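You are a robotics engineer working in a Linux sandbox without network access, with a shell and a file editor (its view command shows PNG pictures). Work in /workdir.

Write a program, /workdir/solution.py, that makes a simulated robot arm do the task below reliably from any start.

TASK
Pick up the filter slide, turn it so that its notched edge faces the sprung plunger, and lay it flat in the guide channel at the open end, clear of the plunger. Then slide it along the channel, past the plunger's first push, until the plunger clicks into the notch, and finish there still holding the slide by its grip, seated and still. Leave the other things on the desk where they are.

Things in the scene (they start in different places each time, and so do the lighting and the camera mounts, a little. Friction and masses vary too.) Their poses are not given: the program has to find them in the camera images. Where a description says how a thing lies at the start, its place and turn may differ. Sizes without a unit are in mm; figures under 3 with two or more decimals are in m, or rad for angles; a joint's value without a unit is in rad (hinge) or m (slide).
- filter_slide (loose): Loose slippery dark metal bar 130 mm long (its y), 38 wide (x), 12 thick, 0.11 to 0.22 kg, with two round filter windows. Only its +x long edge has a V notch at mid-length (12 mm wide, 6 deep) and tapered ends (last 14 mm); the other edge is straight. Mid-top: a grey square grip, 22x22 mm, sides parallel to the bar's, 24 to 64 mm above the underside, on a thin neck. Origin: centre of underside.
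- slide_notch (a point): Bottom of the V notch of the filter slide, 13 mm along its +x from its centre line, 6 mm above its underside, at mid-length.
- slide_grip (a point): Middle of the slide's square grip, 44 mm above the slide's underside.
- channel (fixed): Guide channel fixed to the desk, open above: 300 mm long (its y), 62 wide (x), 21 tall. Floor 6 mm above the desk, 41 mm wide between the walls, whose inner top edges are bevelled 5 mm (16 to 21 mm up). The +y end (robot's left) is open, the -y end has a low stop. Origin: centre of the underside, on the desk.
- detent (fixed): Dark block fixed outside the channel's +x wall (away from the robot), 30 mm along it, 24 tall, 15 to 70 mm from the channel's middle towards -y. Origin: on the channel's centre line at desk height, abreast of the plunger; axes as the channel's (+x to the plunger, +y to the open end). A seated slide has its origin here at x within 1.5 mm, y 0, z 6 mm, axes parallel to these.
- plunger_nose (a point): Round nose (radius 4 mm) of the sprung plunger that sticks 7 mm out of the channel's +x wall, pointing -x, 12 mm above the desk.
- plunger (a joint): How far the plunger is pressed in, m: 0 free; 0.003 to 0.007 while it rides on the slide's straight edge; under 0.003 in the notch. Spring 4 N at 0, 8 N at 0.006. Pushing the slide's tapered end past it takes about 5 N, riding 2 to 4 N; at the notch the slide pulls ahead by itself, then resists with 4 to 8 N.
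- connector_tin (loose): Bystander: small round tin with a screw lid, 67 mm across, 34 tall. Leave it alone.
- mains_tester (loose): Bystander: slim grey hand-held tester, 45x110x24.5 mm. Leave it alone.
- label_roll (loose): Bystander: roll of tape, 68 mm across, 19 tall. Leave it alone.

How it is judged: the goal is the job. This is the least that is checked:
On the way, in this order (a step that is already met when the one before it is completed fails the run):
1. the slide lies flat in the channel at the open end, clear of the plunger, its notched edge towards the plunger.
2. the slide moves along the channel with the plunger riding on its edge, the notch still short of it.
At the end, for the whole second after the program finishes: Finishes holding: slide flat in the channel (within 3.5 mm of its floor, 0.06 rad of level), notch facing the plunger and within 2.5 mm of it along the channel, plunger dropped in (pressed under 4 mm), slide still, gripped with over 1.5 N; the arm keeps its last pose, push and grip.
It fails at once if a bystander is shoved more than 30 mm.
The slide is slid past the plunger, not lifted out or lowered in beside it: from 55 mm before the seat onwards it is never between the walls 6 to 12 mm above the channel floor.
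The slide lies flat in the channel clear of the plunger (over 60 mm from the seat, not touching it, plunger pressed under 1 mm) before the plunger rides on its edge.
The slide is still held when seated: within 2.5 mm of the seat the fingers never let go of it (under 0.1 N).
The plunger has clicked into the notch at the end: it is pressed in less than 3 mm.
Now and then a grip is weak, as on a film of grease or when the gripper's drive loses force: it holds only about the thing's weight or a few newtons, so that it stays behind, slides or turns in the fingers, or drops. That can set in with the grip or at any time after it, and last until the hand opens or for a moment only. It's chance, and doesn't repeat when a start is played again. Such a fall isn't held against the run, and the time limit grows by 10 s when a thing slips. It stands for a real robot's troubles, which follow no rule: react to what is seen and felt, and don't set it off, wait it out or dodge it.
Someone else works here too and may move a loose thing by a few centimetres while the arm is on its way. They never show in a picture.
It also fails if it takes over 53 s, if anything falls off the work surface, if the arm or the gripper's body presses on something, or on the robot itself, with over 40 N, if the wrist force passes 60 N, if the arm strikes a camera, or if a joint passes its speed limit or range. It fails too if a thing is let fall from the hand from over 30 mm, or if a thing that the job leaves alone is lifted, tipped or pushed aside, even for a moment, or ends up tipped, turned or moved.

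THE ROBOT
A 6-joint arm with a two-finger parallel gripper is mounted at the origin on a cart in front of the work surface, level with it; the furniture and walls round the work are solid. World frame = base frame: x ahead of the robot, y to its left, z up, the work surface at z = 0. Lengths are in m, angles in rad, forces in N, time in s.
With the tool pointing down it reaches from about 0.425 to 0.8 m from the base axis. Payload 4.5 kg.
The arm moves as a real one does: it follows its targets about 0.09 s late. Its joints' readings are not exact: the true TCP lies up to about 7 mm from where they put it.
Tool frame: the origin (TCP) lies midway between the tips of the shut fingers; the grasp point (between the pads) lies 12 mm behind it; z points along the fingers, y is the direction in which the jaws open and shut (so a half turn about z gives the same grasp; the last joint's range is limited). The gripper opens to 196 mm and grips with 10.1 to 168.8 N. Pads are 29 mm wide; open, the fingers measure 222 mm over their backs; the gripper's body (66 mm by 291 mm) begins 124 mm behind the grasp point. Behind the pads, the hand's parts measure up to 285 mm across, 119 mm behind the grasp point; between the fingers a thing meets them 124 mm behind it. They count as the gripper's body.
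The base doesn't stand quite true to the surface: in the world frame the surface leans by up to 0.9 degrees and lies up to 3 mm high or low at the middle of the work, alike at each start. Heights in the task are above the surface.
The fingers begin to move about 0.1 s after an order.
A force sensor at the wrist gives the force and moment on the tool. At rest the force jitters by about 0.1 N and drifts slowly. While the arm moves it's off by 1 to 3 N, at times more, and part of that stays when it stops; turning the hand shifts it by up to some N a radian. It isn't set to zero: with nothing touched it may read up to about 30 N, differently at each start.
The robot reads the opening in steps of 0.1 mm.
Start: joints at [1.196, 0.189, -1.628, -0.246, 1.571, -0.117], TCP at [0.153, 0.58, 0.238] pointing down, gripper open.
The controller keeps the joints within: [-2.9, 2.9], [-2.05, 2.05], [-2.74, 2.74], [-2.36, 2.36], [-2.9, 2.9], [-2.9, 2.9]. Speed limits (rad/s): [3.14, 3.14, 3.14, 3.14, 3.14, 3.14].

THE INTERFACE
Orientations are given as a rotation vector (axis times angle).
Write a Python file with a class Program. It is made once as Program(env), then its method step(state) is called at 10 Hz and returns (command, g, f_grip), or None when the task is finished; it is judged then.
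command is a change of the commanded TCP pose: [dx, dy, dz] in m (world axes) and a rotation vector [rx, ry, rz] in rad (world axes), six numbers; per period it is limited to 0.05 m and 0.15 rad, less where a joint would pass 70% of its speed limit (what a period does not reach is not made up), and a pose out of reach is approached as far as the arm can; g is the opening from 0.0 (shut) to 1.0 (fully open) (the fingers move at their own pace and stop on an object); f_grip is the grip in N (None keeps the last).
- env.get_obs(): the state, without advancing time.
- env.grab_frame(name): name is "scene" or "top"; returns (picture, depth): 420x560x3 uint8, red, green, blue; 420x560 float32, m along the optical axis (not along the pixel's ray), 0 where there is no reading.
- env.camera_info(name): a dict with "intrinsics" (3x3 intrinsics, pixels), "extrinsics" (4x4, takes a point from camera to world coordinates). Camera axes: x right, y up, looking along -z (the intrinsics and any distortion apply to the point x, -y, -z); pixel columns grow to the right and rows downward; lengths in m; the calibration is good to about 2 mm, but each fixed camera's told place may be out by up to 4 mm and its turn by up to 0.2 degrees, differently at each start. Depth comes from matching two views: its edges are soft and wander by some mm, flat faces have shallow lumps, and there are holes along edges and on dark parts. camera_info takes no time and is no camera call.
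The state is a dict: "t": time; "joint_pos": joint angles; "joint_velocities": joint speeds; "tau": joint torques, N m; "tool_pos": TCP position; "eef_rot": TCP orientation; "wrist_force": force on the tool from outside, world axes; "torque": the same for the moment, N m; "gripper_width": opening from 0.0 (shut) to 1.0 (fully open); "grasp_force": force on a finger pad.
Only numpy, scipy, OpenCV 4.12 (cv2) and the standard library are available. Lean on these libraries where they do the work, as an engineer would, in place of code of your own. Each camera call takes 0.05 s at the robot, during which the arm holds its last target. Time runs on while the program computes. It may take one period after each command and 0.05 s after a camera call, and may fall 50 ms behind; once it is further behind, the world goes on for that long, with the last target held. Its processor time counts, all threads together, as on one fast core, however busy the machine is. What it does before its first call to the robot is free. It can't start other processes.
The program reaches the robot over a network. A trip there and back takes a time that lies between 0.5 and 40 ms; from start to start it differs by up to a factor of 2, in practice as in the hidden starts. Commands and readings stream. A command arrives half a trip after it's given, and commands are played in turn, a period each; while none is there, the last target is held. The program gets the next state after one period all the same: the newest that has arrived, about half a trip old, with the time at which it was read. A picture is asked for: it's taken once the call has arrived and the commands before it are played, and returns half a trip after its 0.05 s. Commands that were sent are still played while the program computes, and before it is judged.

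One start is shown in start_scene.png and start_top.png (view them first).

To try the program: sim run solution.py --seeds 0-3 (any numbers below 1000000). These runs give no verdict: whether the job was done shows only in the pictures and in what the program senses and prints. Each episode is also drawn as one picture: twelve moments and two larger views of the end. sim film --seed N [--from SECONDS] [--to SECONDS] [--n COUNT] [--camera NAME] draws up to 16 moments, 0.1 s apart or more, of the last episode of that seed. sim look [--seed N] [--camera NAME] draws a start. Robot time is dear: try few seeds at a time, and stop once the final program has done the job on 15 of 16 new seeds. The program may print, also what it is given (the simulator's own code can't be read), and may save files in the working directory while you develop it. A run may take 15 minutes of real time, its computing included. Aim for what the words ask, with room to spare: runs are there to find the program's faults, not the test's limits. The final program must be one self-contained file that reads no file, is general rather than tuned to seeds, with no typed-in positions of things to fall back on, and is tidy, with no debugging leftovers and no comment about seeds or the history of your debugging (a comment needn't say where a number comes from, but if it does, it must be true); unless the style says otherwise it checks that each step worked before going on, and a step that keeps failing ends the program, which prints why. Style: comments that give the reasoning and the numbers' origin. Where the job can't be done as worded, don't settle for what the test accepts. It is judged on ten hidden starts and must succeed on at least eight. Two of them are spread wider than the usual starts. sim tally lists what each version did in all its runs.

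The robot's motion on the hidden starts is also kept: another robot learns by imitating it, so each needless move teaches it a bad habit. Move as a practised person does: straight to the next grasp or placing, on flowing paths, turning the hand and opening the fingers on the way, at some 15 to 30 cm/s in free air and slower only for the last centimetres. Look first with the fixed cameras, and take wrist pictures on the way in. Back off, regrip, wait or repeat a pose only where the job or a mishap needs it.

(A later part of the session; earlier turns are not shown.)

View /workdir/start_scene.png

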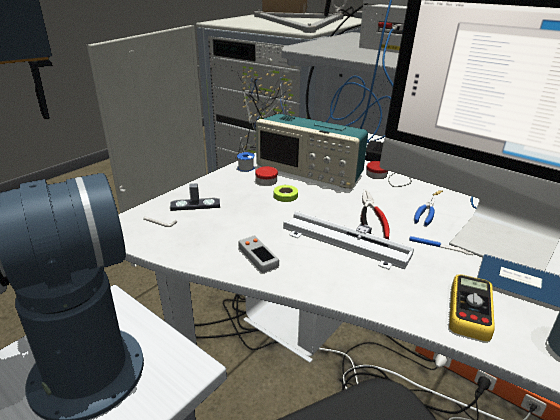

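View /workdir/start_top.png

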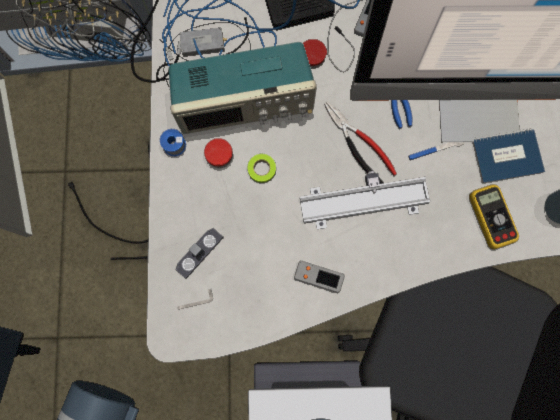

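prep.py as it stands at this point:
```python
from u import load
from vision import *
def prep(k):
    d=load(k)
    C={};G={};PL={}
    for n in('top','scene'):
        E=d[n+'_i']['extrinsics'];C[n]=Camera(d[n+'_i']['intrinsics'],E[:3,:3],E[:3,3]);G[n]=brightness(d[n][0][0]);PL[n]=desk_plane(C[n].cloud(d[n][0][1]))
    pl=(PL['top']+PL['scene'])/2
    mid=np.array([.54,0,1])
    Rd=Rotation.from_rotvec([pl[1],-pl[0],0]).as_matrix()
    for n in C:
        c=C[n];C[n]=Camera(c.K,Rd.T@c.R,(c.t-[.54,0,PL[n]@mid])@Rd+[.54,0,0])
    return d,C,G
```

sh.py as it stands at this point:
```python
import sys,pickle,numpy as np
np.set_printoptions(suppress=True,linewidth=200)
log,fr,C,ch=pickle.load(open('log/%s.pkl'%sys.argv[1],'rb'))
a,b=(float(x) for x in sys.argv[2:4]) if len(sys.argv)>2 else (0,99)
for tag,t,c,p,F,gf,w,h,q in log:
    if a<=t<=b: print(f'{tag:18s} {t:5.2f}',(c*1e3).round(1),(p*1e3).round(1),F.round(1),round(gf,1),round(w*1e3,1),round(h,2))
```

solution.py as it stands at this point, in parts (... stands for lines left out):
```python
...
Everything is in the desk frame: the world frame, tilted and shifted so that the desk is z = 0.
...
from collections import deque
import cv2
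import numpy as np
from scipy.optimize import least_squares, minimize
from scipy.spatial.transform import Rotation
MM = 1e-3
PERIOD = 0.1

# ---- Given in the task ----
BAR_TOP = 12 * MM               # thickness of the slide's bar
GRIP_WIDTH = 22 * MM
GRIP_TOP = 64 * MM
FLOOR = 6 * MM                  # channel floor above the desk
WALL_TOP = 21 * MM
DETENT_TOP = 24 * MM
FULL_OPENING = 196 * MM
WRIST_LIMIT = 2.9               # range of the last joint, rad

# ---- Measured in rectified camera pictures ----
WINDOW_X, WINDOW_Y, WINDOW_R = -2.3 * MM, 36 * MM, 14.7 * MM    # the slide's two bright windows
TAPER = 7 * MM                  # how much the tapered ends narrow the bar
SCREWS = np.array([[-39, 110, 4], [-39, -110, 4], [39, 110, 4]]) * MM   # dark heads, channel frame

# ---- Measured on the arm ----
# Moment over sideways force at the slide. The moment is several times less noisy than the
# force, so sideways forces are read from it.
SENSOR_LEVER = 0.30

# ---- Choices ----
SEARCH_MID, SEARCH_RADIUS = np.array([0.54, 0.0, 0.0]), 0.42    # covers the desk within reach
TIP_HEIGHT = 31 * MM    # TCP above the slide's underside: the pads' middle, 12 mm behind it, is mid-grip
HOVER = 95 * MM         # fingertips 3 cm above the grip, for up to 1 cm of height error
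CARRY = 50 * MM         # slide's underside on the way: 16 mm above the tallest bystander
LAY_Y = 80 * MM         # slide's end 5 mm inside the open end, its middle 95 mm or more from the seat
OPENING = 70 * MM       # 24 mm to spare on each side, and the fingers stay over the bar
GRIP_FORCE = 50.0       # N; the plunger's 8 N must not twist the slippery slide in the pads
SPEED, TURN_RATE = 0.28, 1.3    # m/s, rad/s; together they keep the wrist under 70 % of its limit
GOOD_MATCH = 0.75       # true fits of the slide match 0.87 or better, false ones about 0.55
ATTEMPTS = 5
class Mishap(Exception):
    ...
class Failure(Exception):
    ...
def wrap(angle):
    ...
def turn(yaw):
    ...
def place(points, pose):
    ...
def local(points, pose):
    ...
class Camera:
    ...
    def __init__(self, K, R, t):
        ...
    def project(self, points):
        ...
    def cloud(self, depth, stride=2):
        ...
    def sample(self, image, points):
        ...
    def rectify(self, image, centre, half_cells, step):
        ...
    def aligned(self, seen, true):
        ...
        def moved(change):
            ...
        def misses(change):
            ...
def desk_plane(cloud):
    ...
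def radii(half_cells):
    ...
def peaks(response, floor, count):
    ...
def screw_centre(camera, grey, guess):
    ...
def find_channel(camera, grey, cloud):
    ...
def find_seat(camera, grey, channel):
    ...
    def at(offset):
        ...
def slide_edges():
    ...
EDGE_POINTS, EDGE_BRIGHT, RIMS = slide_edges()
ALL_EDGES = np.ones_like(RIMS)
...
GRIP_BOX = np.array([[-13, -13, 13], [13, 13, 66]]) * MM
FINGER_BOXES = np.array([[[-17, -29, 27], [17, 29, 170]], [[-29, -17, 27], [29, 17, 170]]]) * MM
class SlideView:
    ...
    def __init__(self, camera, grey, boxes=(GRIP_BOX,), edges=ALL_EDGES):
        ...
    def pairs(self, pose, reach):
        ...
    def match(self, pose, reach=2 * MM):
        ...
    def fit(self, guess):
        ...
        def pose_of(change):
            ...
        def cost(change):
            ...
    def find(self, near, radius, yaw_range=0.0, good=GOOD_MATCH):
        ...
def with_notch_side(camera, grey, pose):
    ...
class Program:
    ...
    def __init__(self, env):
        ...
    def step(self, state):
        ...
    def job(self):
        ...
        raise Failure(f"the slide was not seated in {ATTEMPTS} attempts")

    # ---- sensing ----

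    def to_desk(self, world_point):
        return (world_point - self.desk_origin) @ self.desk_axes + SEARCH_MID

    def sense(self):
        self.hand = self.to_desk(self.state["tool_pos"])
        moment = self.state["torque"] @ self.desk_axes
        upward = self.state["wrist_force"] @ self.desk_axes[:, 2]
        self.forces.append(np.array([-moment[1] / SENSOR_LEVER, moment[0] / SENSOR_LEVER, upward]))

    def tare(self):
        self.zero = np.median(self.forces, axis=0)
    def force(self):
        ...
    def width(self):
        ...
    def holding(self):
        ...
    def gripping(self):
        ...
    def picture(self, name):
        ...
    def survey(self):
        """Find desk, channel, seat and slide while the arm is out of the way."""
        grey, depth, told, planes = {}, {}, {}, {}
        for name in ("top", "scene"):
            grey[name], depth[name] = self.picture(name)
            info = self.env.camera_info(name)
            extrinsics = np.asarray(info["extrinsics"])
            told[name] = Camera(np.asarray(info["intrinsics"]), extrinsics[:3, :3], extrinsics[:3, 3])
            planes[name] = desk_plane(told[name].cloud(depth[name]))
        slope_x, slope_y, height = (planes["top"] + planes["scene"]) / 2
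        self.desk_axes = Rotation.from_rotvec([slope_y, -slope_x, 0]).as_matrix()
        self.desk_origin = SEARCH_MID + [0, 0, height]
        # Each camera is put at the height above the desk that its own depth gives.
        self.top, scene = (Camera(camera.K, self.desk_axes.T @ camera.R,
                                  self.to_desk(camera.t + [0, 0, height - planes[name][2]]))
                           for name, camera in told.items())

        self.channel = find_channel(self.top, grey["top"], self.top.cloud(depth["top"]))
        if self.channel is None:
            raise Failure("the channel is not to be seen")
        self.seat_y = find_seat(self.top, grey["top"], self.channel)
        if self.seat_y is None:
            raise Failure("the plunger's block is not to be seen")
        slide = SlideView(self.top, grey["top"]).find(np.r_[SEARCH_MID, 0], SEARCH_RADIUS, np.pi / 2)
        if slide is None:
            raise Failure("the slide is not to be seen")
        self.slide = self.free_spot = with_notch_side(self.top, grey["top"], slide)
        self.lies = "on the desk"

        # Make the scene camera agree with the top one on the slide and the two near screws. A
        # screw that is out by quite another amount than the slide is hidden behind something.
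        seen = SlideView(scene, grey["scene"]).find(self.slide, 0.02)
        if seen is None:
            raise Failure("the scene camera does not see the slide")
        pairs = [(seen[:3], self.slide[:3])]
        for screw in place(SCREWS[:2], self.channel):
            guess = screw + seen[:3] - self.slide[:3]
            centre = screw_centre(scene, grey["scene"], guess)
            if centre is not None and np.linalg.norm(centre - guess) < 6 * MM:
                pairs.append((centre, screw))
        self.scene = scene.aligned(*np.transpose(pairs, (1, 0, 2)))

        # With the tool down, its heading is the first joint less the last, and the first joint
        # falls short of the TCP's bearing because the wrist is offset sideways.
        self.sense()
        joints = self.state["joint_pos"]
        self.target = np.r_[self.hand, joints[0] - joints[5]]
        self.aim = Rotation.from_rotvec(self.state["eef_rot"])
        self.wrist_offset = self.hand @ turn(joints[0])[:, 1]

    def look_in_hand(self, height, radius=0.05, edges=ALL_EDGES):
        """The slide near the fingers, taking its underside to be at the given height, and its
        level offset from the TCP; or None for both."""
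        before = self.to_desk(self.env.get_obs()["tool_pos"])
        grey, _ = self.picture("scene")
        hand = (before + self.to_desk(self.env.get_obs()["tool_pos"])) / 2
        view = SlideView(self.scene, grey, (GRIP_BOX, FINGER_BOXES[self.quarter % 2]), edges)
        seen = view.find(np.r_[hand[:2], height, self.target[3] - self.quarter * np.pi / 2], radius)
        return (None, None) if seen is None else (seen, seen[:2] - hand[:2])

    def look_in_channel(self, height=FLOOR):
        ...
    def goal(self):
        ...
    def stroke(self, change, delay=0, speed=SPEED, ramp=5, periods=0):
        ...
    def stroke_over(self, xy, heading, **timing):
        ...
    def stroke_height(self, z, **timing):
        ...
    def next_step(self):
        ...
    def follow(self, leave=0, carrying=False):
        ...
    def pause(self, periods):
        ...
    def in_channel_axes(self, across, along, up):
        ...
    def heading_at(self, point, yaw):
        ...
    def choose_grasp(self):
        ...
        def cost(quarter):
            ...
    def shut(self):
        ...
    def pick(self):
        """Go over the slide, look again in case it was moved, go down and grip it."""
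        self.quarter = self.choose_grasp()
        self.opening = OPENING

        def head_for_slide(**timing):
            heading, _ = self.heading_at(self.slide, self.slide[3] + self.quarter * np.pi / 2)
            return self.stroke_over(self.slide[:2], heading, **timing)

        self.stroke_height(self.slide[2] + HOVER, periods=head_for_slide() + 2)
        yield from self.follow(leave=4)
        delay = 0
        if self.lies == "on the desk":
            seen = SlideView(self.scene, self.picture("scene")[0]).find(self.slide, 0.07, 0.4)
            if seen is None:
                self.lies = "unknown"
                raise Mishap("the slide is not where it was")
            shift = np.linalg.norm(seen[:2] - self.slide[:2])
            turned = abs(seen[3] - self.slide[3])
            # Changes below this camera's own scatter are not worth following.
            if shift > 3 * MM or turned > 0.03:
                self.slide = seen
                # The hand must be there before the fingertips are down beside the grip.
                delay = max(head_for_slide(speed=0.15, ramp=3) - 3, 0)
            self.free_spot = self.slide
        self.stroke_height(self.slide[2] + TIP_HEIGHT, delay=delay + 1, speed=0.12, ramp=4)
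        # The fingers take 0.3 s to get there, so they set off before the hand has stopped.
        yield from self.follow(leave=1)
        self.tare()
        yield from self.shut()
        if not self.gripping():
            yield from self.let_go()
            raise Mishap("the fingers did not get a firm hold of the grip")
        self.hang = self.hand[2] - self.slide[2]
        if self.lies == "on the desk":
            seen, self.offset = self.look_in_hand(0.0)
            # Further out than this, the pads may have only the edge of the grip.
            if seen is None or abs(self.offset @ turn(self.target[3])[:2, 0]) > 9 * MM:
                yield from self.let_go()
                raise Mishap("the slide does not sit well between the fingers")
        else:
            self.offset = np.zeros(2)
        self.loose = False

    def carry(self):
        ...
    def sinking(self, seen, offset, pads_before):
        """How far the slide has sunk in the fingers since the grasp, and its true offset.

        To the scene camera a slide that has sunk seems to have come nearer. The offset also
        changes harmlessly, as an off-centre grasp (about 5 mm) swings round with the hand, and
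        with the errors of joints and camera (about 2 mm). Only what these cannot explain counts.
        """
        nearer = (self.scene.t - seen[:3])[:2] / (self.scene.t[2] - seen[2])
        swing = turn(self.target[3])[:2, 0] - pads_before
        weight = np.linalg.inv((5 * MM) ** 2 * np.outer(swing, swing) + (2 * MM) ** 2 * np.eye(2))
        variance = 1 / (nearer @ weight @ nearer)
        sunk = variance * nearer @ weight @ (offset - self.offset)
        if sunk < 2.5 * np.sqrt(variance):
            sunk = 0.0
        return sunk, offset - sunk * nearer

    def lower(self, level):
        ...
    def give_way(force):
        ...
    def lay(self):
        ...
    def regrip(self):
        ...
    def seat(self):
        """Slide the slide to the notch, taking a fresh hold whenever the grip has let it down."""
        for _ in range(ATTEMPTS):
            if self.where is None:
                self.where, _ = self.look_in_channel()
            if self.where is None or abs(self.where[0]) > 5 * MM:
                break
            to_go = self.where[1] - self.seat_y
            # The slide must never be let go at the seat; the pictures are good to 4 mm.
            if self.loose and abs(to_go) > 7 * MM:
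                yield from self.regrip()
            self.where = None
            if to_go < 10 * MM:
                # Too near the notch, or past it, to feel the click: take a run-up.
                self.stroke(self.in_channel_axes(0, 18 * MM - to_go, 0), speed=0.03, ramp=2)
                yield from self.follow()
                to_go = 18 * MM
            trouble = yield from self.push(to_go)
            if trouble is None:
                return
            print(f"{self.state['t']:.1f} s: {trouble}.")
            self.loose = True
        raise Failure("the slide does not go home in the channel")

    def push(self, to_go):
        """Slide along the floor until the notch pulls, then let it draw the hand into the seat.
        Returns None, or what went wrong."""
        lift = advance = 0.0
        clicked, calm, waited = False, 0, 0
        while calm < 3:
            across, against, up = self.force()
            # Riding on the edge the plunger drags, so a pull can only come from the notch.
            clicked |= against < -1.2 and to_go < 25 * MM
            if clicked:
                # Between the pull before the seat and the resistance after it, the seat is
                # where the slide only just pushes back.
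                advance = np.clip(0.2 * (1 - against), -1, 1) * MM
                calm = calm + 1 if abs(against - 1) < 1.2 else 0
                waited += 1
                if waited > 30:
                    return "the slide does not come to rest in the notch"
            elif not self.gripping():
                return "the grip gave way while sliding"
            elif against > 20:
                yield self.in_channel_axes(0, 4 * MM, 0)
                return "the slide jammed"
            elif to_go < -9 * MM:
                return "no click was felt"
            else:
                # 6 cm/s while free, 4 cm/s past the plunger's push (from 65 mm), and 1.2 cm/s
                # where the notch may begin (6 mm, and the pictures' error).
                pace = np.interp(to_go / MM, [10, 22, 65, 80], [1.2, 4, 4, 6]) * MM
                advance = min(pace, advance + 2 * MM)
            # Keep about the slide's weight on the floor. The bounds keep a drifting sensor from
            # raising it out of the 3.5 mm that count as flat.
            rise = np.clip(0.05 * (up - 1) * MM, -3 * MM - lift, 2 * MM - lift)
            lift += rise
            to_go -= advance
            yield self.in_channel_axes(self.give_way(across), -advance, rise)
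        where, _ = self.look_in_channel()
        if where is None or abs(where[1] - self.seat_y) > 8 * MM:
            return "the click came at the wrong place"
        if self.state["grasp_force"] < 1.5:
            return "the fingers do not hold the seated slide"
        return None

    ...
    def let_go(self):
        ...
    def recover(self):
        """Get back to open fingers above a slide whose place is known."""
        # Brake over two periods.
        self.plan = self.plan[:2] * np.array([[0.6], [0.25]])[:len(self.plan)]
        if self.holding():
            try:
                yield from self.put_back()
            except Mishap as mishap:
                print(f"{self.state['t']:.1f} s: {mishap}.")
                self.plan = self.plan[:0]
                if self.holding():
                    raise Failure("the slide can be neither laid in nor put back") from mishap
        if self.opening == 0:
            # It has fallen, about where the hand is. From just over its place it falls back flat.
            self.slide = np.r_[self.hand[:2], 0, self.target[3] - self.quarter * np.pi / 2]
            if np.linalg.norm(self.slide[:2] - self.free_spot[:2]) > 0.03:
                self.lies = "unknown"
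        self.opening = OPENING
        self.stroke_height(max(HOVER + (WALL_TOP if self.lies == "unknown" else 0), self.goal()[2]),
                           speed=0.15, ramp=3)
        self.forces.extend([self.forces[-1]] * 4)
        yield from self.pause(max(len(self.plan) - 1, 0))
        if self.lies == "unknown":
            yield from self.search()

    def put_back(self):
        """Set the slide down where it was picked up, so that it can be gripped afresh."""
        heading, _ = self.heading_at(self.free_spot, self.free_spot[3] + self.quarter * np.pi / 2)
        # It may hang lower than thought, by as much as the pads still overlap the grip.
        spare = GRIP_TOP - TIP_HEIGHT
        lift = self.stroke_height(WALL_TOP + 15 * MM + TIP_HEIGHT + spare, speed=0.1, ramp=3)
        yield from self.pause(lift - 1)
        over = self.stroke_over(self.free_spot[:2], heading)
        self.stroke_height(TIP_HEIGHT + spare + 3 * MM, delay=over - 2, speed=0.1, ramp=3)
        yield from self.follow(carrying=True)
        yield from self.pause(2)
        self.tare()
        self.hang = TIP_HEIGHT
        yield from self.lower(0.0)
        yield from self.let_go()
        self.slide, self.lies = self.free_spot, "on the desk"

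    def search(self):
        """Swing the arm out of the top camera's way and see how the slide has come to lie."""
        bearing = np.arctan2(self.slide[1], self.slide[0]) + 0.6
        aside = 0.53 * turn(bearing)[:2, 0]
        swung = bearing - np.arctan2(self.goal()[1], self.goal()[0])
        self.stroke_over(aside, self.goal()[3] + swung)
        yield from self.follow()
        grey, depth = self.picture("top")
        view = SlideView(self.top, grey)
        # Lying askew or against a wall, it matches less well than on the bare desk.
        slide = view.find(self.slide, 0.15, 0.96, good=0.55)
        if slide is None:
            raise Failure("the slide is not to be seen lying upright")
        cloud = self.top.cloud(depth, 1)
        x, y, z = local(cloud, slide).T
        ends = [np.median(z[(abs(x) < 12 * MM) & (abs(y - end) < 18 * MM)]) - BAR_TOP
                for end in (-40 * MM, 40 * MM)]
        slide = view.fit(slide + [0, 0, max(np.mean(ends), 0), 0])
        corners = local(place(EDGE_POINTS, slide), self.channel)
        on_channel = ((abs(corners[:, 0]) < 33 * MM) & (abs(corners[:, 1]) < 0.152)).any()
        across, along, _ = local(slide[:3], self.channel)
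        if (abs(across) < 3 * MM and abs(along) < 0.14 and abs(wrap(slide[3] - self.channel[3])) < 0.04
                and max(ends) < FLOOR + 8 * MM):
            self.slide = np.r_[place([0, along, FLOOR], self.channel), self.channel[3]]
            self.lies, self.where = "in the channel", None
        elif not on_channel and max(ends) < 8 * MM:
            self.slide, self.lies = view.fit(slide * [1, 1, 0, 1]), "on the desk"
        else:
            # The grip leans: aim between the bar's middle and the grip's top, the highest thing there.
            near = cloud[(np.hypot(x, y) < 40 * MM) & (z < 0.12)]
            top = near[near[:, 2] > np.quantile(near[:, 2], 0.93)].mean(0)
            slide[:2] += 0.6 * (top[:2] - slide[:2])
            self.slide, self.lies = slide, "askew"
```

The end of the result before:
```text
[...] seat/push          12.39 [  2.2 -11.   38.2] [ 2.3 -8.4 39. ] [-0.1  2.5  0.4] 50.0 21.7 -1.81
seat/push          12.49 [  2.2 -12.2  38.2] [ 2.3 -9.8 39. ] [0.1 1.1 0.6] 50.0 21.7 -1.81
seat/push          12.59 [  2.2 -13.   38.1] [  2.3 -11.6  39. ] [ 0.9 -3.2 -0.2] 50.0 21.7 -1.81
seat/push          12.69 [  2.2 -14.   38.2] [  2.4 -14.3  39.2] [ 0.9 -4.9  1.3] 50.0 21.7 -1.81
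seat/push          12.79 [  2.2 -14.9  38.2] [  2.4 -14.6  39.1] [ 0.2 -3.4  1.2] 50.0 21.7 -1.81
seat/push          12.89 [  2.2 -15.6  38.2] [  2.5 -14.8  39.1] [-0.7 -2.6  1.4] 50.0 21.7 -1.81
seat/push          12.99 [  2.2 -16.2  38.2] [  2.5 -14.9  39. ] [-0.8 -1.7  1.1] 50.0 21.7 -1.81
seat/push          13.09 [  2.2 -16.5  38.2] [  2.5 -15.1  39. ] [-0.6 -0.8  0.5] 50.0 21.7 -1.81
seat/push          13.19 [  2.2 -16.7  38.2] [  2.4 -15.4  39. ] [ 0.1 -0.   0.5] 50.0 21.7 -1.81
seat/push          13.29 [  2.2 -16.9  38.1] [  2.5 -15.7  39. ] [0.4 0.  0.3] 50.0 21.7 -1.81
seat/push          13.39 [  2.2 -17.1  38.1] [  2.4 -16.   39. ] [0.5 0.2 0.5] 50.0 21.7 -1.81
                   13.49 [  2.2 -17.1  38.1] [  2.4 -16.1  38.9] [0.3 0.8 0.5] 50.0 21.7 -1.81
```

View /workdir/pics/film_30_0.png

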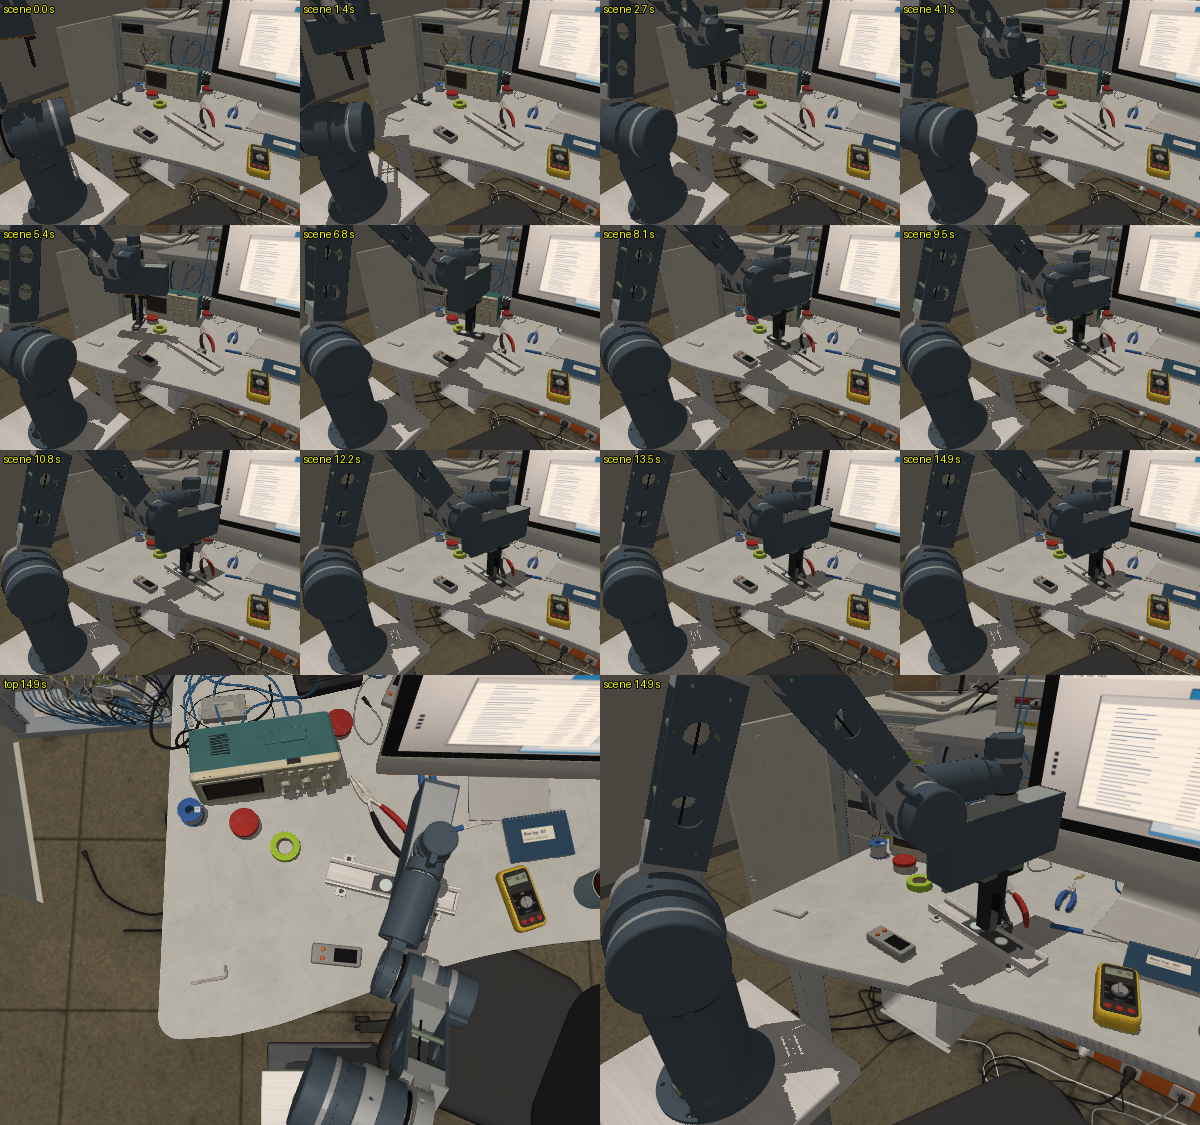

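```bash
cd /workdir; cat > t5.py <<'E'
from prep import *
for k in (0,5,11):
    d,C,G=prep(k);P=C['top'].cloud(d['top'][0][1],) 
    for y in (.3,.2,.1,.0,-.1,-.2):
        m=(abs(P[:,1]-y)<.02)&(P[:,0]>.5)&(P[:,0]<.86)&(P[:,2]>.12)
        if m.sum()>5: print(k,y,np.quantile(P[m,0],.03).round(3),np.quantile(P[m,2],[.5,.95]).round(3))
E
python3 t5.py
```

```text
0 0.3 0.754 [0.145 0.153]
0 0.2 0.761 [0.146 0.151]
0 0.1 0.782 [0.149 0.154]
0 0.0 0.798 [0.146 0.155]
0 -0.1 0.789 [0.302 0.417]
0 -0.2 0.791 [0.318 0.424]
5 0.3 0.747 [0.145 0.15 ]
5 0.2 0.766 [0.146 0.151]
5 0.1 0.777 [0.148 0.153]
5 0.0 0.795 [0.144 0.152]
5 -0.1 0.791 [0.314 0.435]
5 -0.2 0.788 [0.332 0.441]
11 0.3 0.75 [0.148 0.155]
11 0.2 0.762 [0.15  0.157]
11 0.1 0.779 [0.148 0.154]
11 0.0 0.795 [0.148 0.157]
11 -0.1 0.791 [0.289 0.399]
11 -0.2 0.787 [0.293 0.401]
```

```bash
cd /workdir; sim run e.py --seeds 4-13 | grep -v drawn | sed 's/np.float64//g; s/array//g; s/peaks.*limit)://'
```

```text
seed 4: ran (14.68 s, 0.37 s of it while the program computed)
   {'wrist_N': 7.95, 'joint_speed': 0.4}
  printed:
      look 4.2 (([-111.4,  433.5,    0. ]), ([-8.4, -1.8]), (0.023))
      look 6.4 (([-3. , 83.2, 51.7]), ([-10.8,  -0.2]), (-0.021))
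      look 8.9 (([ 0.3, 79.2,  6. ]), ([-11.6,  -1.2]), (-0.019))
      look 13.3 (([ -1. , -50.3,   6. ]), ([-10.9,   0.7]), (-0.029))
    The slide is seated: the plunger clicked into the notch.
      log 572_114 quarter 0 seat -48.0 F [-0.1  0.8  0.8] gf 50.0
seed 5: ran (15.44 s, 0.31 s of it while the program computed)
   {'wrist_N': 9.42, 'joint_speed': 0.46}
  printed:
      look 4.7 (([-45.7, 255.4,   0. ]), ([-3.4,  1.8]), (-0.008))
      look 7.2 (([-9.5, 76.5, 51.2]), ([-13.3,  -1.5]), (-0.036))
      look 9.4 (([ 1.2, 80.2,  6. ]), ([-12.4,  -1.9]), (-0.03))
      look 14.1 (([ -0.5, -49.6,   6. ]), ([-11.6,   0.7]), (-0.025))
    The slide is seated: the plunger clicked into the notch.
      log 566_93 quarter 0 seat -46.5 F [-0.3  1.4  0.8] gf 50.0
seed 6: ran (14.51 s, 0.29 s of it while the program computed)
   {'wrist_N': 6.9, 'joint_speed': 0.34}
  printed:
      look 3.9 (([-105.1,  281.3,    0. ]), ([-4.9, -3.8]), (0.003))
      look 6.5 (([-0.8, 82.8, 50.7]), ([-5. , -2.4]), (0.014))
      look 8.9 (([ 2.2, 80.6,  6. ]), ([-3.7, -2.2]), (-0.011))
      look 13.2 (([ -0.4, -36.1,   6. ]), ([-3.6, -0.9]), (-0.014))
    The slide is seated: the plunger clicked into the notch.
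      log 552_126 quarter 0 seat -33.5 F [0.5 0.7 0.4] gf 50.0
seed 7: ran (14.12 s, 0.4 s of it while the program computed)
   {'wrist_N': 7.94, 'joint_speed': 0.3}
  printed:
      look 4.0 (([ -6.5, 341.1,   0. ]), ([-2.8, -3.3]), (-0.002))
      look 6.3 (([ 0.3, 83.5, 50.5]), ([-2.3, -1.6]), (0.005))
      look 8.7 (([ 2., 81.,  6.]), ([-1.2, -1.2]), (-0.05))
      look 12.8 (([ -1.2, -23.6,   6. ]), ([-1.5, -0.7]), (-0.047))
    The slide is seated: the plunger clicked into the notch.
      log 488_118 quarter 0 seat -20.2 F [0.6 1.1 1.7] gf 50.0
seed 8: ran (15.12 s, 0.21 s of it while the program computed)
   {'wrist_N': 14.5, 'joint_speed': 0.35}; upsets: ['filter_slide was moved 16 mm at 1.9 s']
  printed:
      look 3.7 (([-21.8, 321.7,   0. ]), ([-5.5, -1.1]), (-0.004))
      look 6.9 (([-1.8, 76.1, 51.1]), ([-6.7, -6.6]), (0.027))
      look 9.3 (([ 0.6, 81. ,  6. ]), ([-6.4, -5.8]), (0.006))
      look 13.8 (([ -1.8, -48.7,   6. ]), ([-6.3, -4.6]), (-0.0))
    The slide is seated: the plunger clicked into the notch.
      log 538_82 quarter 3 seat -46.5 F [0.  0.2 0.6] gf 50.0
seed 9: ran (13.7 s, 0.25 s of it while the program computed)
   {'wrist_N': 6.98, 'joint_speed': 0.29}; upsets: ['filter_slide was moved 22 mm at 2.4 s']
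  printed:
      look 4.3 (([  9.2, 240.6,   0. ]), ([ 0.6, -0.4]), (0.021))
      look 6.1 (([-0.5, 82.3, 51.1]), ([-0.2,  0.1]), (0.006))
      look 8.5 (([ 1.4, 80. ,  6. ]), ([0.3, 0. ]), (-0.001))
      look 12.3 (([ -0.7, -20.6,   6. ]), ([-0.7,  0.5]), (-0.009))
    The slide is seated: the plunger clicked into the notch.
      log 577_129 quarter 0 seat -20.5 F [-0.9  1.5  2. ] gf 32.9
seed 10: ran (15.08 s, 0.26 s of it while the program computed)
   {'wrist_N': 11.09, 'joint_speed': 0.55}
  printed:
      look 4.4 (([-50.7, 441.1,   0. ]), ([-2.1,  0.1]), (-0.01))
      look 6.7 (([-5.4, 82.2, 51.2]), ([-7.2,  1.1]), (-0.03))
      look 9.0 (([ 1.8, 80.7,  6. ]), ([-5.8,  1.1]), (-0.056))
      look 13.7 (([ -1. , -64.1,   6. ]), ([-6.2,  2.3]), (-0.031))
    The slide is seated: the plunger clicked into the notch.
      log 485_198 quarter 0 seat -61.0 F [-0.7  1.2  3.5] gf 50.0
seed 11: ran (14.72 s, 0.19 s of it while the program computed)
   {'wrist_N': 6.03, 'joint_speed': 0.5}
  printed:
      look 4.7 (([ 20.7, 367.4,   0. ]), ([-6. ,  4.9]), (-0.019))
      look 7.1 (([-12.5,  77. ,  50.7]), ([-19.5,   3.4]), (-0.014))
      look 9.5 (([ 0.1, 79.5,  6. ]), ([-21. ,   2.7]), (-0.022))
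      look 13.4 (([ -0.2, -19.1,   6. ]), ([-20.6,   3.7]), (-0.024))
    The slide is seated: the plunger clicked into the notch.
      log 503_199 quarter 0 seat -17.0 F [0.7 0.6 0.4] gf 50.0
seed 12: ran (15.0 s, 0.27 s of it while the program computed)
   {'wrist_N': 12.05, 'joint_speed': 0.36}
  printed:
      look 4.0 (([104.5, 272.3,   0. ]), ([-3.9, -2.5]), (-0.002))
      look 6.7 (([-3.7, 84.2, 50.7]), ([-7.7,  0.8]), (0.012))
      look 9.1 (([ 1.4, 80.6,  6. ]), ([-7.2,  0.9]), (-0.024))
      look 13.6 (([ -0.8, -58.2,   6. ]), ([-7.9,  2.4]), (-0.015))
    The slide is seated: the plunger clicked into the notch.
      log 447_57 quarter 0 seat -56.0 F [-0.8  1.4  1.3] gf 50.0
seed 13: ran (15.4 s, 0.25 s of it while the program computed)
   {'wrist_N': 7.1, 'joint_speed': 0.48}; upsets: ['filter_slide was moved 32 mm at 2.4 s']
  printed:
      look 4.9 (([ 49.8, 360.1,   0. ]), ([-1.4,  0.8]), (-0.01))
      look 7.6 (([-6.1, 80.3, 50.7]), ([-7.9,  0.7]), (-0.01))
      look 10.0 (([ 1.1, 80.2,  6. ]), ([-7.7,  0.3]), (-0.009))
      look 14.0 (([ -0.3, -19.4,   6. ]), ([-7.7,  1.3]), (-0.011))
    The slide is seated: the plunger clicked into the notch.
      log 529_191 quarter 0 seat -16.5 F [0.6 2.1 1.9] gf 49.8
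10 run
```

```bash
cd /workdir; python3 sh.py 577_129 11 20; python3 sh.py 538_82 8 11;  cat > t6.py <<'E'
import pickle,glob,numpy as np
from solution import *
E=[]
for f in sorted(glob.glob('log/[0-9]*.pkl')):
    log,fr,C,ch=pickle.load(open(f,'rb'));cam=Camera(*C['scene'])
    if len(fr)!=7: continue
    T=np.array([l[1] for l in log]);r=[]
    k=0 if abs(wrap(log[-1][7]-ch[3]))<.3 else round(wrap(log[-1][7]-ch[3])/(np.pi/2))
    for j,z in((3,0),(5,.006)):
        t,_,c,_,hand=fr[j];h=log[np.argmin(abs(T-t))][7]
        s=SlideView(cam,cv2.cvtColor(c,cv2.COLOR_RGB2GRAY).astype('f4'),(GRIP_BOX,FINGER_BOXES[k%2]),RIMS if z else ALL_EDGES).find(np.r_[hand[:2],z,h-k*np.pi/2],.05)
        r.append(((s[:2]-hand[:2])*1e3,turn(h)[:2,0]))
    A=np.vstack([np.c_[np.eye(2),n] for d,n in r]);b=np.r_[r[0][0],r[1][0]]
    x=np.linalg.lstsq(A,b,rcond=None)[0];print(f,x.round(1),(A@x-b).round(1),np.linalg.norm(r[0][1]-r[1][1]).round(2))
    if np.linalg.norm(r[0][1]-r[1][1])>.8:E.append(x)
print(np.mean(E,0),np.std(E,0))
E
python3 t6.py
```

```text
seat/push          11.03 [ -0.3 -14.8  37.6] [ -0.1 -12.3  38.1] [-0.2  3.3  0.3] 32.9 21.8 0.14
seat/push          11.13 [ -0.3 -16.   37.5] [ -0.1 -13.5  38.2] [-0.2  2.9  0.7] 32.9 21.8 0.14
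seat/push          11.23 [ -0.3 -17.2  37.5] [ -0.2 -15.   38.2] [-0.1  1.7  0.1] 32.9 21.8 0.14
seat/push          11.33 [ -0.3 -18.   37.4] [ -0.2 -16.7  38.2] [-0.1 -2.7  0. ] 32.9 21.8 0.14
seat/push          11.43 [ -0.3 -18.9  37.5] [ -0.4 -19.5  38.7] [-0.2 -3.5  1.3] 32.9 21.8 0.14
seat/push          11.53 [ -0.3 -19.8  37.5] [ -0.4 -19.6  38.5] [-0.9 -3.4  1.8] 32.9 21.8 0.14
seat/push          11.63 [ -0.3 -20.6  37.5] [ -0.3 -19.7  38.2] [-0.6 -3.   0.9] 32.9 21.8 0.14
seat/push          11.73 [ -0.3 -21.1  37.5] [ -0.2 -19.9  38.1] [-1.1 -1.6  1.7] 32.9 21.8 0.14
seat/push          11.83 [ -0.3 -21.4  37.6] [ -0.1 -20.1  38. ] [-1.2 -0.5  2.3] 32.9 21.8 0.14
seat/push          11.93 [ -0.3 -21.6  37.6] [ -0.  -20.4  38. ] [-0.4 -0.2  1.1] 32.9 21.8 0.14
seat/push          12.03 [ -0.3 -21.8  37.6] [ -0.  -20.6  38. ] [0.1 0.  0.6] 32.9 21.8 0.14
seat/push          12.13 [ -0.3 -22.   37.6] [ -0.  -20.8  38. ] [0.  0.  0.4] 32.9 21.8 0.14
seat/push          12.23 [ -0.3 -22.1  37.6] [ -0.1 -21.1  38. ] [-0.4  0.7  1. ] 32.9 21.8 0.14
                   12.33 [ -0.3 -22.1  37.6] [ -0.1 -21.2  38. ] [-0.9  1.5  2. ] 32.9 21.8 0.14
lay/lower           8.00 [ 7.5 85.6 49.3] [ 7.8 86.  52.8] [-0.  -0.   0.4] 50.0 21.7 -1.43
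lay/lower           8.10 [ 7.5 85.6 47.8] [ 7.8 86.  51.2] [-0.  -0.   0.6] 50.0 21.7 -1.43
lay/lower           8.20 [ 7.5 85.6 46.3] [ 7.8 86.  49.7] [-0.  -0.   0.5] 50.0 21.7 -1.43
lay/lower           8.30 [ 7.5 85.6 44.8] [ 7.8 86.  48.2] [-0.2  0.   0.2] 50.0 21.7 -1.43
lay/lower           8.40 [ 7.5 85.6 43.3] [ 7.7 86.1 46.7] [-0.2 -0.   0.1] 50.0 21.7 -1.43
lay/lower           8.50 [ 7.5 85.6 41.8] [ 7.7 86.1 45.2] [-0.3  0.  -0. ] 50.0 21.7 -1.43
lay/lower           8.60 [ 7.5 85.6 40.3] [ 7.7 86.1 43.7] [-0.4 -0.   0.7] 50.0 21.7 -1.43
lay/lower           8.70 [ 7.5 85.6 38.8] [ 7.7 86.1 42.2] [-0.5 -0.   0.3] 50.0 21.7 -1.43
lay/lower           8.80 [ 7.5 85.6 38.2] [ 7.7 86.1 40.6] [-0.6  0.   0.3] 50.0 21.7 -1.43
lay/lower           8.90 [ 7.5 85.6 37.6] [ 7.7 86.1 39.3] [-0.3  0.  -0.2] 50.0 21.7 -1.43
lay/lower           9.00 [ 7.5 85.6 37. ] [ 7.7 86.1 38.7] [-0.7  0.   0.3] 50.0 21.7 -1.43
lay/lower           9.10 [ 7.  85.6 36.4] [ 7.8 86.  38.2] [-4.2  0.3  5.5] 50.0 21.7 -1.43
lay                 9.20 [ 7.  85.6 37. ] [ 7.8 85.8 37.9] [-8.4  1.  12.4] 50.0 21.7 -1.43
seat/push           9.30 [ 6.  83.6 37.6] [ 7.8 85.8 37.8] [-7.7  1.6 13.4] 50.0 21.7 -1.43
seat/push           9.46 [ 5.7 79.6 38. ] [ 7.7 85.7 37.8] [-3.2  4.   8.3] 50.0 21.7 -1.43
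seat/push           9.56 [ 5.7 73.6 38.1] [ 7.2 83.7 38.2] [0.2 1.2 3. ] 50.0 21.7 -1.43
seat/push           9.66 [ 5.7 67.6 38.3] [ 6.1 79.6 38. ] [0.2 2.1 5.2] 50.0 21.7 -1.43
seat/push           9.76 [ 5.7 61.6 38.3] [ 5.7 73.7 38.3] [0.1 0.7 2.1] 50.0 21.7 -1.43
seat/push           9.86 [ 5.7 55.6 38.3] [ 5.5 67.3 38.7] [-0.  -0.1  0.4] 50.0 21.7 -1.43
seat/push           9.96 [ 5.7 49.6 38.3] [ 5.7 61.1 39.1] [ 0.  -0.   0.3] 50.0 21.7 -1.43
seat/push          10.06 [ 5.7 43.6 38.2] [ 5.8 55.1 39. ] [-0.  -0.  -0.2] 50.0 21.7 -1.43
seat/push          10.16 [ 5.7 37.6 38.2] [ 5.8 49.  38.9] [-0. -0. -0.] 50.0 21.7 -1.43
seat/push          10.26 [ 5.7 31.7 38.1] [ 5.8 43.  38.8] [ 0.  -0.   0.3] 50.0 21.7 -1.43
seat/push          10.36 [ 5.7 26.6 38.1] [ 5.9 37.1 38.8] [-0. -0. -0.] 50.0 21.7 -1.43
seat/push          10.46 [ 5.7 22.1 38. ] [ 5.9 31.3 38.7] [ 0.  -0.1 -0.1] 50.0 21.7 -1.43
seat/push          10.56 [ 5.7 18.1 38. ] [ 5.9 26.2 38.6] [-0.  -0.1  0.1] 50.0 21.7 -1.43
seat/push          10.66 [ 5.7 14.1 38. ] [ 5.9 21.8 38.6] [-0.  -0.1  0.7] 50.0 21.7 -1.43
seat/push          10.76 [ 5.5 10.1 38. ] [ 5.8 18.  38.5] [-2.5  1.6  0.7] 50.0 21.7 -1.43
seat/push          10.86 [ 5.   6.1 38. ] [ 5.4 14.9 38. ] [-4.5  4.8  2.6] 50.0 21.7 -1.43
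seat/push          10.96 [ 4.5  2.1 38.1] [ 5.1 11.2 37.9] [-4.3  5.7  2.9] 50.0 21.7 -1.43
log/447_57.pkl [-4.9  0.  -2.5] [ 0.3  0.5 -0.3 -0.5] 1.83
log/485_198.pkl [-3.4 -0.5 -1.9] [-0.8  1.3  0.8 -1.3] 1.51
log/488_118.pkl [-1.8 -2.1 -0.3] [ 0.9  0.9 -0.9 -0.9] 1.62
log/503_199.pkl [-11.3  -0.8  -9.5] [-0.5  1.3  0.5 -1.3] 1.67
log/507_74.pkl [-4.5 -6.5 -2.1] [ 0.3  1.7 -0.3 -1.7] 1.96
log/519_184.pkl [ 1.1 -0.2 -1.8] [-0.4 -0.1  0.4  0.1] 0.68
log/529_191.pkl [-4.1 -0.9 -3.3] [-0.2  0.7  0.2 -0.7] 1.79
log/538_82.pkl [-5.9 -3.4  2.3] [-0.8 -0.1  0.8  0.1] 2.0
log/548_79.pkl [-6.7  2.5 -4.3] [ 0.1  0.1 -0.1 -0.1] 1.44
log/552_126.pkl [-4.2 -3.   0.1] [ 0.5  0.9 -0.5 -0.9] 1.82
log/559_130.pkl [-2.6 -1.9  3.1] [-1.8  0.2  1.8 -0.2] 1.98
log/566_93.pkl [-6.6 -2.8 -5.7] [-0.1  0.3  0.1 -0.3] 1.68
log/572_114.pkl [-9.1 -2.6 -1.7] [-1.  1.  1. -1.] 1.08
log/577_129.pkl [ 0.7 -0.  -0.4] [ 0.  0. -0. -0.] 1.06
[-4.9579857  -1.69184001 -2.01599078] [2.97405365 2.06511286 3.17992701]
```

```bash
cd /workdir; python3 sh.py 577_129 3.8 11 | awk '{print}' | cut -c1-120 | awk 'NR<8||NR%4==0'; python3 - <<'E'
import pickle,glob,numpy as np
for f in sorted(glob.glob('log/[0-9]*.pkl')):
    log=pickle.load(open(f,'rb'))[0];g=[l[5] for l in log if l[0].startswith(('carry','lay','seat'))];print(f,round(min(g),1),round(max(g),1))
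E
```

```text
pick/follow         3.83 [  8.3 240.7  32.5] [  8.7 241.2  47.2] [0. 0. 0.] 0.0 70.0 1.25
pick/shut           3.93 [  8.3 240.7  31. ] [  8.5 241.2  38.5] [ 0.  -0.  -0.5] 0.0 70.0 1.25
pick/shut           4.03 [  8.3 240.7  31. ] [  8.4 241.1  33.4] [-0.  -0.  -0.5] 0.0 70.0 1.25
pick/shut           4.13 [  8.3 240.7  31. ] [  8.5 241.1  31.9] [ 0.1 -0.  -0.5] 0.0 57.9 1.25
pick/shut           4.23 [  8.3 240.7  31. ] [  8.7 241.1  31.8] [ 0.1 -0.   0.1] 0.0 37.1 1.25
carry/follow        4.33 [  8.3 240.7  34.2] [  8.7 241.1  31.8] [-0.1 -0.2 -0.4] 50.0 21.7 1.25
carry/follow        4.50 [  8.3 240.7  43.7] [  8.4 241.1  31.8] [ 0.9 -0.1 -1.1] 50.0 21.7 1.25
carry/follow        4.60 [  8.3 240.7  56.4] [  6.9 241.2  34.5] [-0.2  0.  -4.1] 33.2 21.8 1.25
carry/follow        5.00 [  7.2 221.4  81.8] [  8.4 238.6  78.4] [ 0.2  0.4 -0.4] 32.9 21.8 1.12
carry/follow        5.40 [  3.4 151.7  81.8] [  5.4 186.   82. ] [ 0.1 -0.2 -1.4] 32.9 21.8 0.63
carry/follow        5.80 [-0.1 87.9 81.8] [  1.6 115.1  82.9] [ 0.  -0.7 -2.3] 32.9 21.8 0.19
lay/follow          6.27 [ 0.  80.  74.5] [-0.4 81.2 82.1] [-0.3 -0.6 -2. ] 32.9 21.8 0.14
lay                 6.67 [ 0.2 79.9 56.8] [ 0.3 80.4 61.7] [-0.1 -0.7 -2.2] 32.9 21.8 0.14
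lay/lower           7.07 [ 0.2 79.9 50.8] [ 0.5 80.2 54.2] [-0.   0.   0.3] 32.9 21.8 0.14
lay/lower           7.47 [ 0.2 79.9 44.8] [ 0.4 80.2 48.1] [-0.   0.   0.4] 32.9 21.8 0.14
lay/lower           7.87 [ 0.2 79.9 38.8] [ 0.4 80.2 42.1] [ 0.   0.  -0.1] 32.9 21.8 0.14
lay/lower           8.27 [ 0.2 79.9 36.4] [ 0.5 80.2 38.1] [-0.1  0.   1.4] 32.9 21.8 0.14
seat/push           8.73 [ 0.2 67.9 37.3] [ 0.3 77.7 37.4] [0.1 1.8 5.7] 32.9 21.8 0.14
seat/push           9.13 [ 0.2 45.5 37.4] [-0.1 55.6 37.5] [ 0.  -0.   0.5] 32.9 21.8 0.14
seat/push           9.53 [-0.2 29.4 37.6] [ 0.4 38.  37.8] [-2.3  5.3  4.3] 32.9 21.8 0.14
seat/push           9.93 [-0.3 13.4 37.9] [-0.  22.2 38.1] [-0.   4.1  0.5] 32.9 21.8 0.14
seat/push          10.33 [-0.3 -2.6 37.7] [-0.1  5.3 38.3] [-0.1  4.   0.1] 32.9 21.8 0.14
seat/push          10.73 [ -0.3 -11.2  37.6] [-0.1 -8.  38.2] [-0.2  3.4  0.5] 32.9 21.8 0.14
log/447_57.pkl 50.0 50.0
log/485_198.pkl 50.0 50.0
log/488_118.pkl 50.0 50.0
log/503_199.pkl 50.0 50.0
log/507_74.pkl 49.8 49.9
log/519_184.pkl 49.5 50.0
log/529_191.pkl 49.8 49.9
log/538_82.pkl 50.0 50.0
log/548_79.pkl 50.0 50.0
log/552_126.pkl 50.0 50.0
log/559_130.pkl 50.0 50.0
log/566_93.pkl 50.0 50.0
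log/572_114.pkl 50.0 50.0
log/577_129.pkl 32.9 50.0
```

```bash
cd /workdir; python3 - <<'E'
s=open('solution.py').read()
def R(a,b):
    global s
    assert s.count(a)==1,a
    s=s.replace(a,b)
R('''SENSOR_LEVER = 0.30
''','''SENSOR_LEVER = 0.30
# Where the cameras see the TCP less where the joints put it: the mean of a dozen grasps. What
# differs from start to start (about 3 mm) is measured on the slide in the hand.
HAND_EYE = np.array([-5.0, -1.7, 0.0]) * MM
''')
R('''    def sense(self):
        self.hand = self.to_desk(self.state["tool_pos"])
''','''    def hand_in(self, state):
        return self.to_desk(state["tool_pos"]) + HAND_EYE

    def sense(self):
        self.hand = self.hand_in(self.state)
''')
R('''before = self.to_desk(self.env.get_obs()["tool_pos"])''','before = self.hand_in(self.env.get_obs())')
R('''self.to_desk(self.env.get_obs()["tool_pos"])) / 2''','self.hand_in(self.env.get_obs())) / 2')
R('self.wrist_offset = self.hand @ turn(joints[0])[:, 1]','self.wrist_offset = self.state["tool_pos"] @ turn(joints[0])[:, 1]')
R("an off-centre grasp (about 5 mm)","an off-centre grasp (about 4 mm)")
R("(5 * MM) ** 2 * np.outer","(4 * MM) ** 2 * np.outer")
R('''                self.lies = "unknown"
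                raise Mishap("the slide is not where it was")''','''                raise Mishap("the slide is not where it was")''')
R('''        if not self.gripping():
            yield from self.let_go()''','''        if not (self.holding() if self.lies == "askew" else self.gripping()):
            yield from self.let_go()''')
R('''            if self.loose and abs(to_go) > 7 * MM:''','''            if not self.holding() or self.loose and abs(to_go) > 7 * MM:''')
a=s.index("        if self.holding():\n            try:");b=s.index("    def put_back")
s=s[:a]+'''        if self.holding():
            try:
                yield from self.put_back()
            except Mishap as mishap:
                print(f"{self.state['t']:.1f} s: {mishap}.")
                self.plan = self.plan[:0]
                if self.holding():
                    raise Failure("the slide can be neither laid in nor put back") from mishap
        if self.opening == 0:
            # It has fallen, about where the hand is and as the hand is turned.
            self.slide = np.r_[self.hand[:2], 0, self.target[3] - self.quarter * np.pi / 2]
        self.opening = OPENING
        # High enough even for a slide that has come to rest on the channel's walls.
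        self.stroke_height(max(HOVER + WALL_TOP / 2, self.goal()[2]), speed=0.15, ramp=3)
        yield from self.pause(len(self.plan))
        # The scene camera alone will do on the bare desk, where the height is known. Propped on
        # the channel, the slide would seem up to 3 cm further off than it is.
        seen = SlideView(self.scene, self.picture("scene")[0]).find(self.slide * [1, 1, 0, 1], 0.1, 0.56, good=0.85)
        if seen is not None and self.gap_to_channel(seen) > 30 * MM:
            self.slide, self.lies = seen, "on the desk"
        else:
            yield from self.search()

    def gap_to_channel(self, slide):
        """Level distance between the slide's outline and the channel, negative if they overlap."""
        outline = local(place(EDGE_POINTS, slide), self.channel)
        return (abs(outline[:, :2]) - CHANNEL_HALF).max(1).min()

'''+s[b:]
R('''        corners = local(place(EDGE_POINTS, slide), self.channel)
        on_channel = ((abs(corners[:, 0]) < 33 * MM) & (abs(corners[:, 1]) < 0.152)).any()
''','')
R("elif not on_channel and","elif self.gap_to_channel(slide) > 0 and")
R('''FLOOR = 6 * MM ''','''CHANNEL_HALF = np.array([31, 150]) * MM
FLOOR = 6 * MM ''')
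R('''        self.slide, self.lies = self.free_spot, "on the desk"
''','''        self.slide = self.free_spot
''')
open('solution.py','w').write(s)
E
cat > inj.py <<'E'

_Q=Program
class Program(_Q):
    # test only: loosen the fingers for a while behind the program's back
    n=0;left=0;done=False
    def sinking(s,*a):
        r=super().sinking(*a)
        return r[0],r[1]+turn(s.channel[3])[:2,0]*BIAS*1e-3
    def step(s,st):
        r=super().step(st)
        if r is None: return r
        tag=s.log[-1][0];p=s.log[-1][3]*1e3;y=p[1]-s.seat_y*1e3
        if not s.done and eval(WHEN): s.done=True;s.left=LEN;print('  inject',st['t'],p.round())
        if s.left>0:
            s.left-=1;return r[0],23.5/196,r[2]
        return r
E
cat > ri.sh <<'E'
# name seed when len bias
(cat solution.py dev.py; echo "WHEN='''$3''';LEN=$4;BIAS=$5"; cat inj.py) > i_$1.py
echo "== $1"; sim run i_$1.py --seeds $2 | sed 's/np.float64//g; s/array//g; s/peaks.*limit)://'
E
bash ri.sh A 1 "tag.startswith('carry')" 6 0
bash ri.sh B 6 "tag.startswith('carry')" 3 0
bash ri.sh C 10 "tag.startswith('carry') and p[1]<300" 3 0
bash ri.sh G 7 "False" 0 5
bash ri.sh H 7 "False" 0 -10
```

```text
== A
seed 1: ran (17.42 s, 0.29 s of it while the program computed)
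   {'wrist_N': 18.79, 'joint_speed': 0.28}
  printed:
      look 3.8 (([ 60. , 353.7,   0. ]), ([-0.4, -0.5]), (0.008))
      inject 3.7833 [ 61. 354.  32.]
    4.7 s: the slide slipped out of the fingers.
      look 7.2 (([ 58.4, 353.8,   0. ]), ([-0.5,  0.1]), (0.006))
      look 9.3 (([-4.6, 86. , 50.4]), ([-6.4,  3.2]), (-0.006))
      look 11.7 (([ 0.9, 80.2,  6. ]), ([-6. ,  3.4]), (-0.032))
      look 16.1 (([ -1.9, -47.5,   6. ]), ([-7.1,  4.5]), (-0.023))
    The slide is seated: the plunger clicked into the notch.
      log 548_79 quarter 0 seat -44.5 F [ 1.5 -0.9 -0.4] gf 49.9
seed 1 drawn, picture: /workdir/pics/film_41_1.png
1 run
== B
seed 6: ran (17.22 s, 0.3 s of it while the program computed)
   {'wrist_N': 7.15, 'joint_speed': 0.34}
  printed:
      look 3.9 (([-101.1,  284.6,    0. ]), ([-0.6, -0.7]), (0.003))
      inject 3.8833 [-101.  285.   32.]
    4.5 s: the slide slipped out of the fingers.
      look 6.8 (([-102.9,  283.6,    0. ]), ([-0.9, -1. ]), (0.001))
      look 9.4 (([ 1.9, 81.5, 50.8]), ([ 1.5, -0.7]), (0.017))
      look 11.8 (([ 2.3, 80.5,  6. ]), ([ 2.9, -0.5]), (-0.017))
      look 15.8 (([ -0.6, -35.4,   6. ]), ([2.9, 0.6]), (-0.018))
    The slide is seated: the plunger clicked into the notch.
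      log 552_126 quarter 0 seat -33.5 F [1.1 0.4 1.3] gf 50.0
seed 6 drawn, picture: /workdir/pics/film_42_6.png
1 run
== C
seed 10: ran (22.3 s, 0.17 s of it while the program computed)
   {'wrist_N': 30.69, 'joint_speed': 0.55}
  printed:
      look 4.3 (([-46.5, 440.7,   0. ]), ([ 2.1, -1.1]), (-0.007))
      inject 5.7083 [-28. 285.  82.]
    6.3 s: the slide slipped out of the fingers.
      look 11.2 (([-20.3, 226.4,   0. ]), ([1.5, 0.5]), (-0.002))
      look 12.7 (([-1.7, 83.2, 50.8]), ([0.5, 2. ]), (-0.029))
      look 15.0 (([ 1.6, 80.5,  6. ]), ([1.6, 1.9]), (-0.047))
    15.2 s: the grip gave way while sliding.
      look 15.2 (([ 0.8, 80.2,  6. ]), ([1.8, 2.4]), (-0.035))
      look 20.9 (([ -1.6, -64.4,   6. ]), ([0.4, 3.4]), (-0.032))
    The slide is seated: the plunger clicked into the notch.
      log 485_198 quarter 0 seat -61.0 F [-0.3  0.5  6.9] gf 50.0
seed 10 drawn, picture: /workdir/pics/film_43_10.png
1 run
== G
seed 7: stopped at 38.01 s: the force at the wrist passed 60 N (38.01 s, 0.32 s of it while the program computed)
   {'wrist_N': 61.34, 'joint_speed': 0.31}
  printed:
      look 3.9 (([ -1.7, 343. ,   0. ]), ([ 2.3, -2. ]), (0.003))
      look 6.2 (([-0.2, 84.1, 50.5]), ([2.2, 0.3]), (0.003))
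      look 7.9 (([ 8.7, 89.3,  6. ]), ([14.1,  8. ]), (-0.029))
      look 7.9 (([-6.7, 73.8, 21. ]), ([-3.3, -5.3]), (-0.055))
      look 9.2 (([16., 98.,  6.]), ([16.1,  9.9]), (-0.035))
      look 9.2 (([ 0.2, 82.3, 21. ]), ([-1.6, -3.4]), (-0.056))
    9.7 s: the hand ran into something.
      look 18.3 (([  1. , 343.6,   0. ]), ([ 2.3, -2.1]), (0.0))
      look 20.6 (([-0.3, 83.5, 50.5]), ([2.2, 0.1]), (0.005))
      look 22.3 (([ 8.2, 90. ,  6. ]), ([13.9,  8.1]), (-0.03))
      look 22.3 (([-7.2, 74.6, 21. ]), ([-3.5, -5. ]), (-0.054))
      look 23.6 (([17.2, 97.7,  6. ]), ([17.2, 10.1]), (-0.02))
      look 23.6 (([ 0.9, 82.1, 21. ]), ([-0.8, -3.2]), (-0.039))
    24.1 s: the hand ran into something.
      look 32.7 (([  3.1, 344.1,   0. ]), ([ 1.7, -2.2]), (-0.006))
      look 35.0 (([ 0.8, 83.8, 50.5]), ([2.7, 0.2]), (0.014))
      look 36.7 (([ 8.6, 89.6,  6. ]), ([14.6,  7.8]), (-0.019))
      look 36.7 (([-6.7, 73.9, 21. ]), ([-2.7, -5.6]), (-0.047))
seed 7 drawn, picture: /workdir/pics/film_44_7.png
1 run
== H
seed 7: ran (30.28 s, 0.23 s of it while the program computed)
   {'wrist_N': 56.25, 'joint_speed': 0.3}
  printed:
      look 3.8 (([ -2.2, 342.8,   0. ]), ([ 1.7, -2.1]), (0.004))
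      look 6.2 (([-7.1, 77.5, 50.4]), ([-6. , -5.4]), (-0.005))
      sunk ((0.005127276718274764), ([ 0.00041397, -0.00085245]))
      look 7.3 (([30.6, 96.7,  6. ]), ([20.9, 12.9]), (-0.028))
      look 7.3 (([14.9, 81.8, 21. ]), ([3.3, 0.3]), (-0.067))
      look 9.1 (([ 8.4, 88.5,  6. ]), ([13.8,  7.4]), (-0.028))
      look 9.1 (([-7.5, 72.9, 21. ]), ([-4.1, -5.8]), (-0.037))
      look 10.5 (([ 19.3, 100.3,   6. ]), ([17.9, 11.6]), (-0.036))
      look 10.5 (([ 3.2, 84.4, 21. ]), ([-0.1, -2. ]), (-0.045))
    10.9 s: the hand ran into something.
      look 18.7 (([  2.1, 343.9,   0. ]), ([ 2.1, -2.1]), (-0.0))
      look 21.1 (([ 0.1, 83.9, 50.5]), ([2.4, 0.4]), (0.016))
      look 22.2 (([29. , 95.5,  6. ]), ([22. , 12.9]), (-0.04))
      look 22.2 (([12.6, 80.3, 21. ]), ([3.6, 0. ]), (-0.047))
      look 24.9 (([ 0.7, 80.1,  6. ]), ([3.8, 0.2]), (-0.061))
      look 28.9 (([ -0.7, -23.2,   6. ]), ([3.5, 1.3]), (-0.046))
    The slide is seated: the plunger clicked into the notch.
      log 488_118 quarter 0 seat -20.2 F [-0.1  1.7  2.3] gf 50.0
seed 7 drawn, picture: /workdir/pics/film_45_7.png
1 run
```

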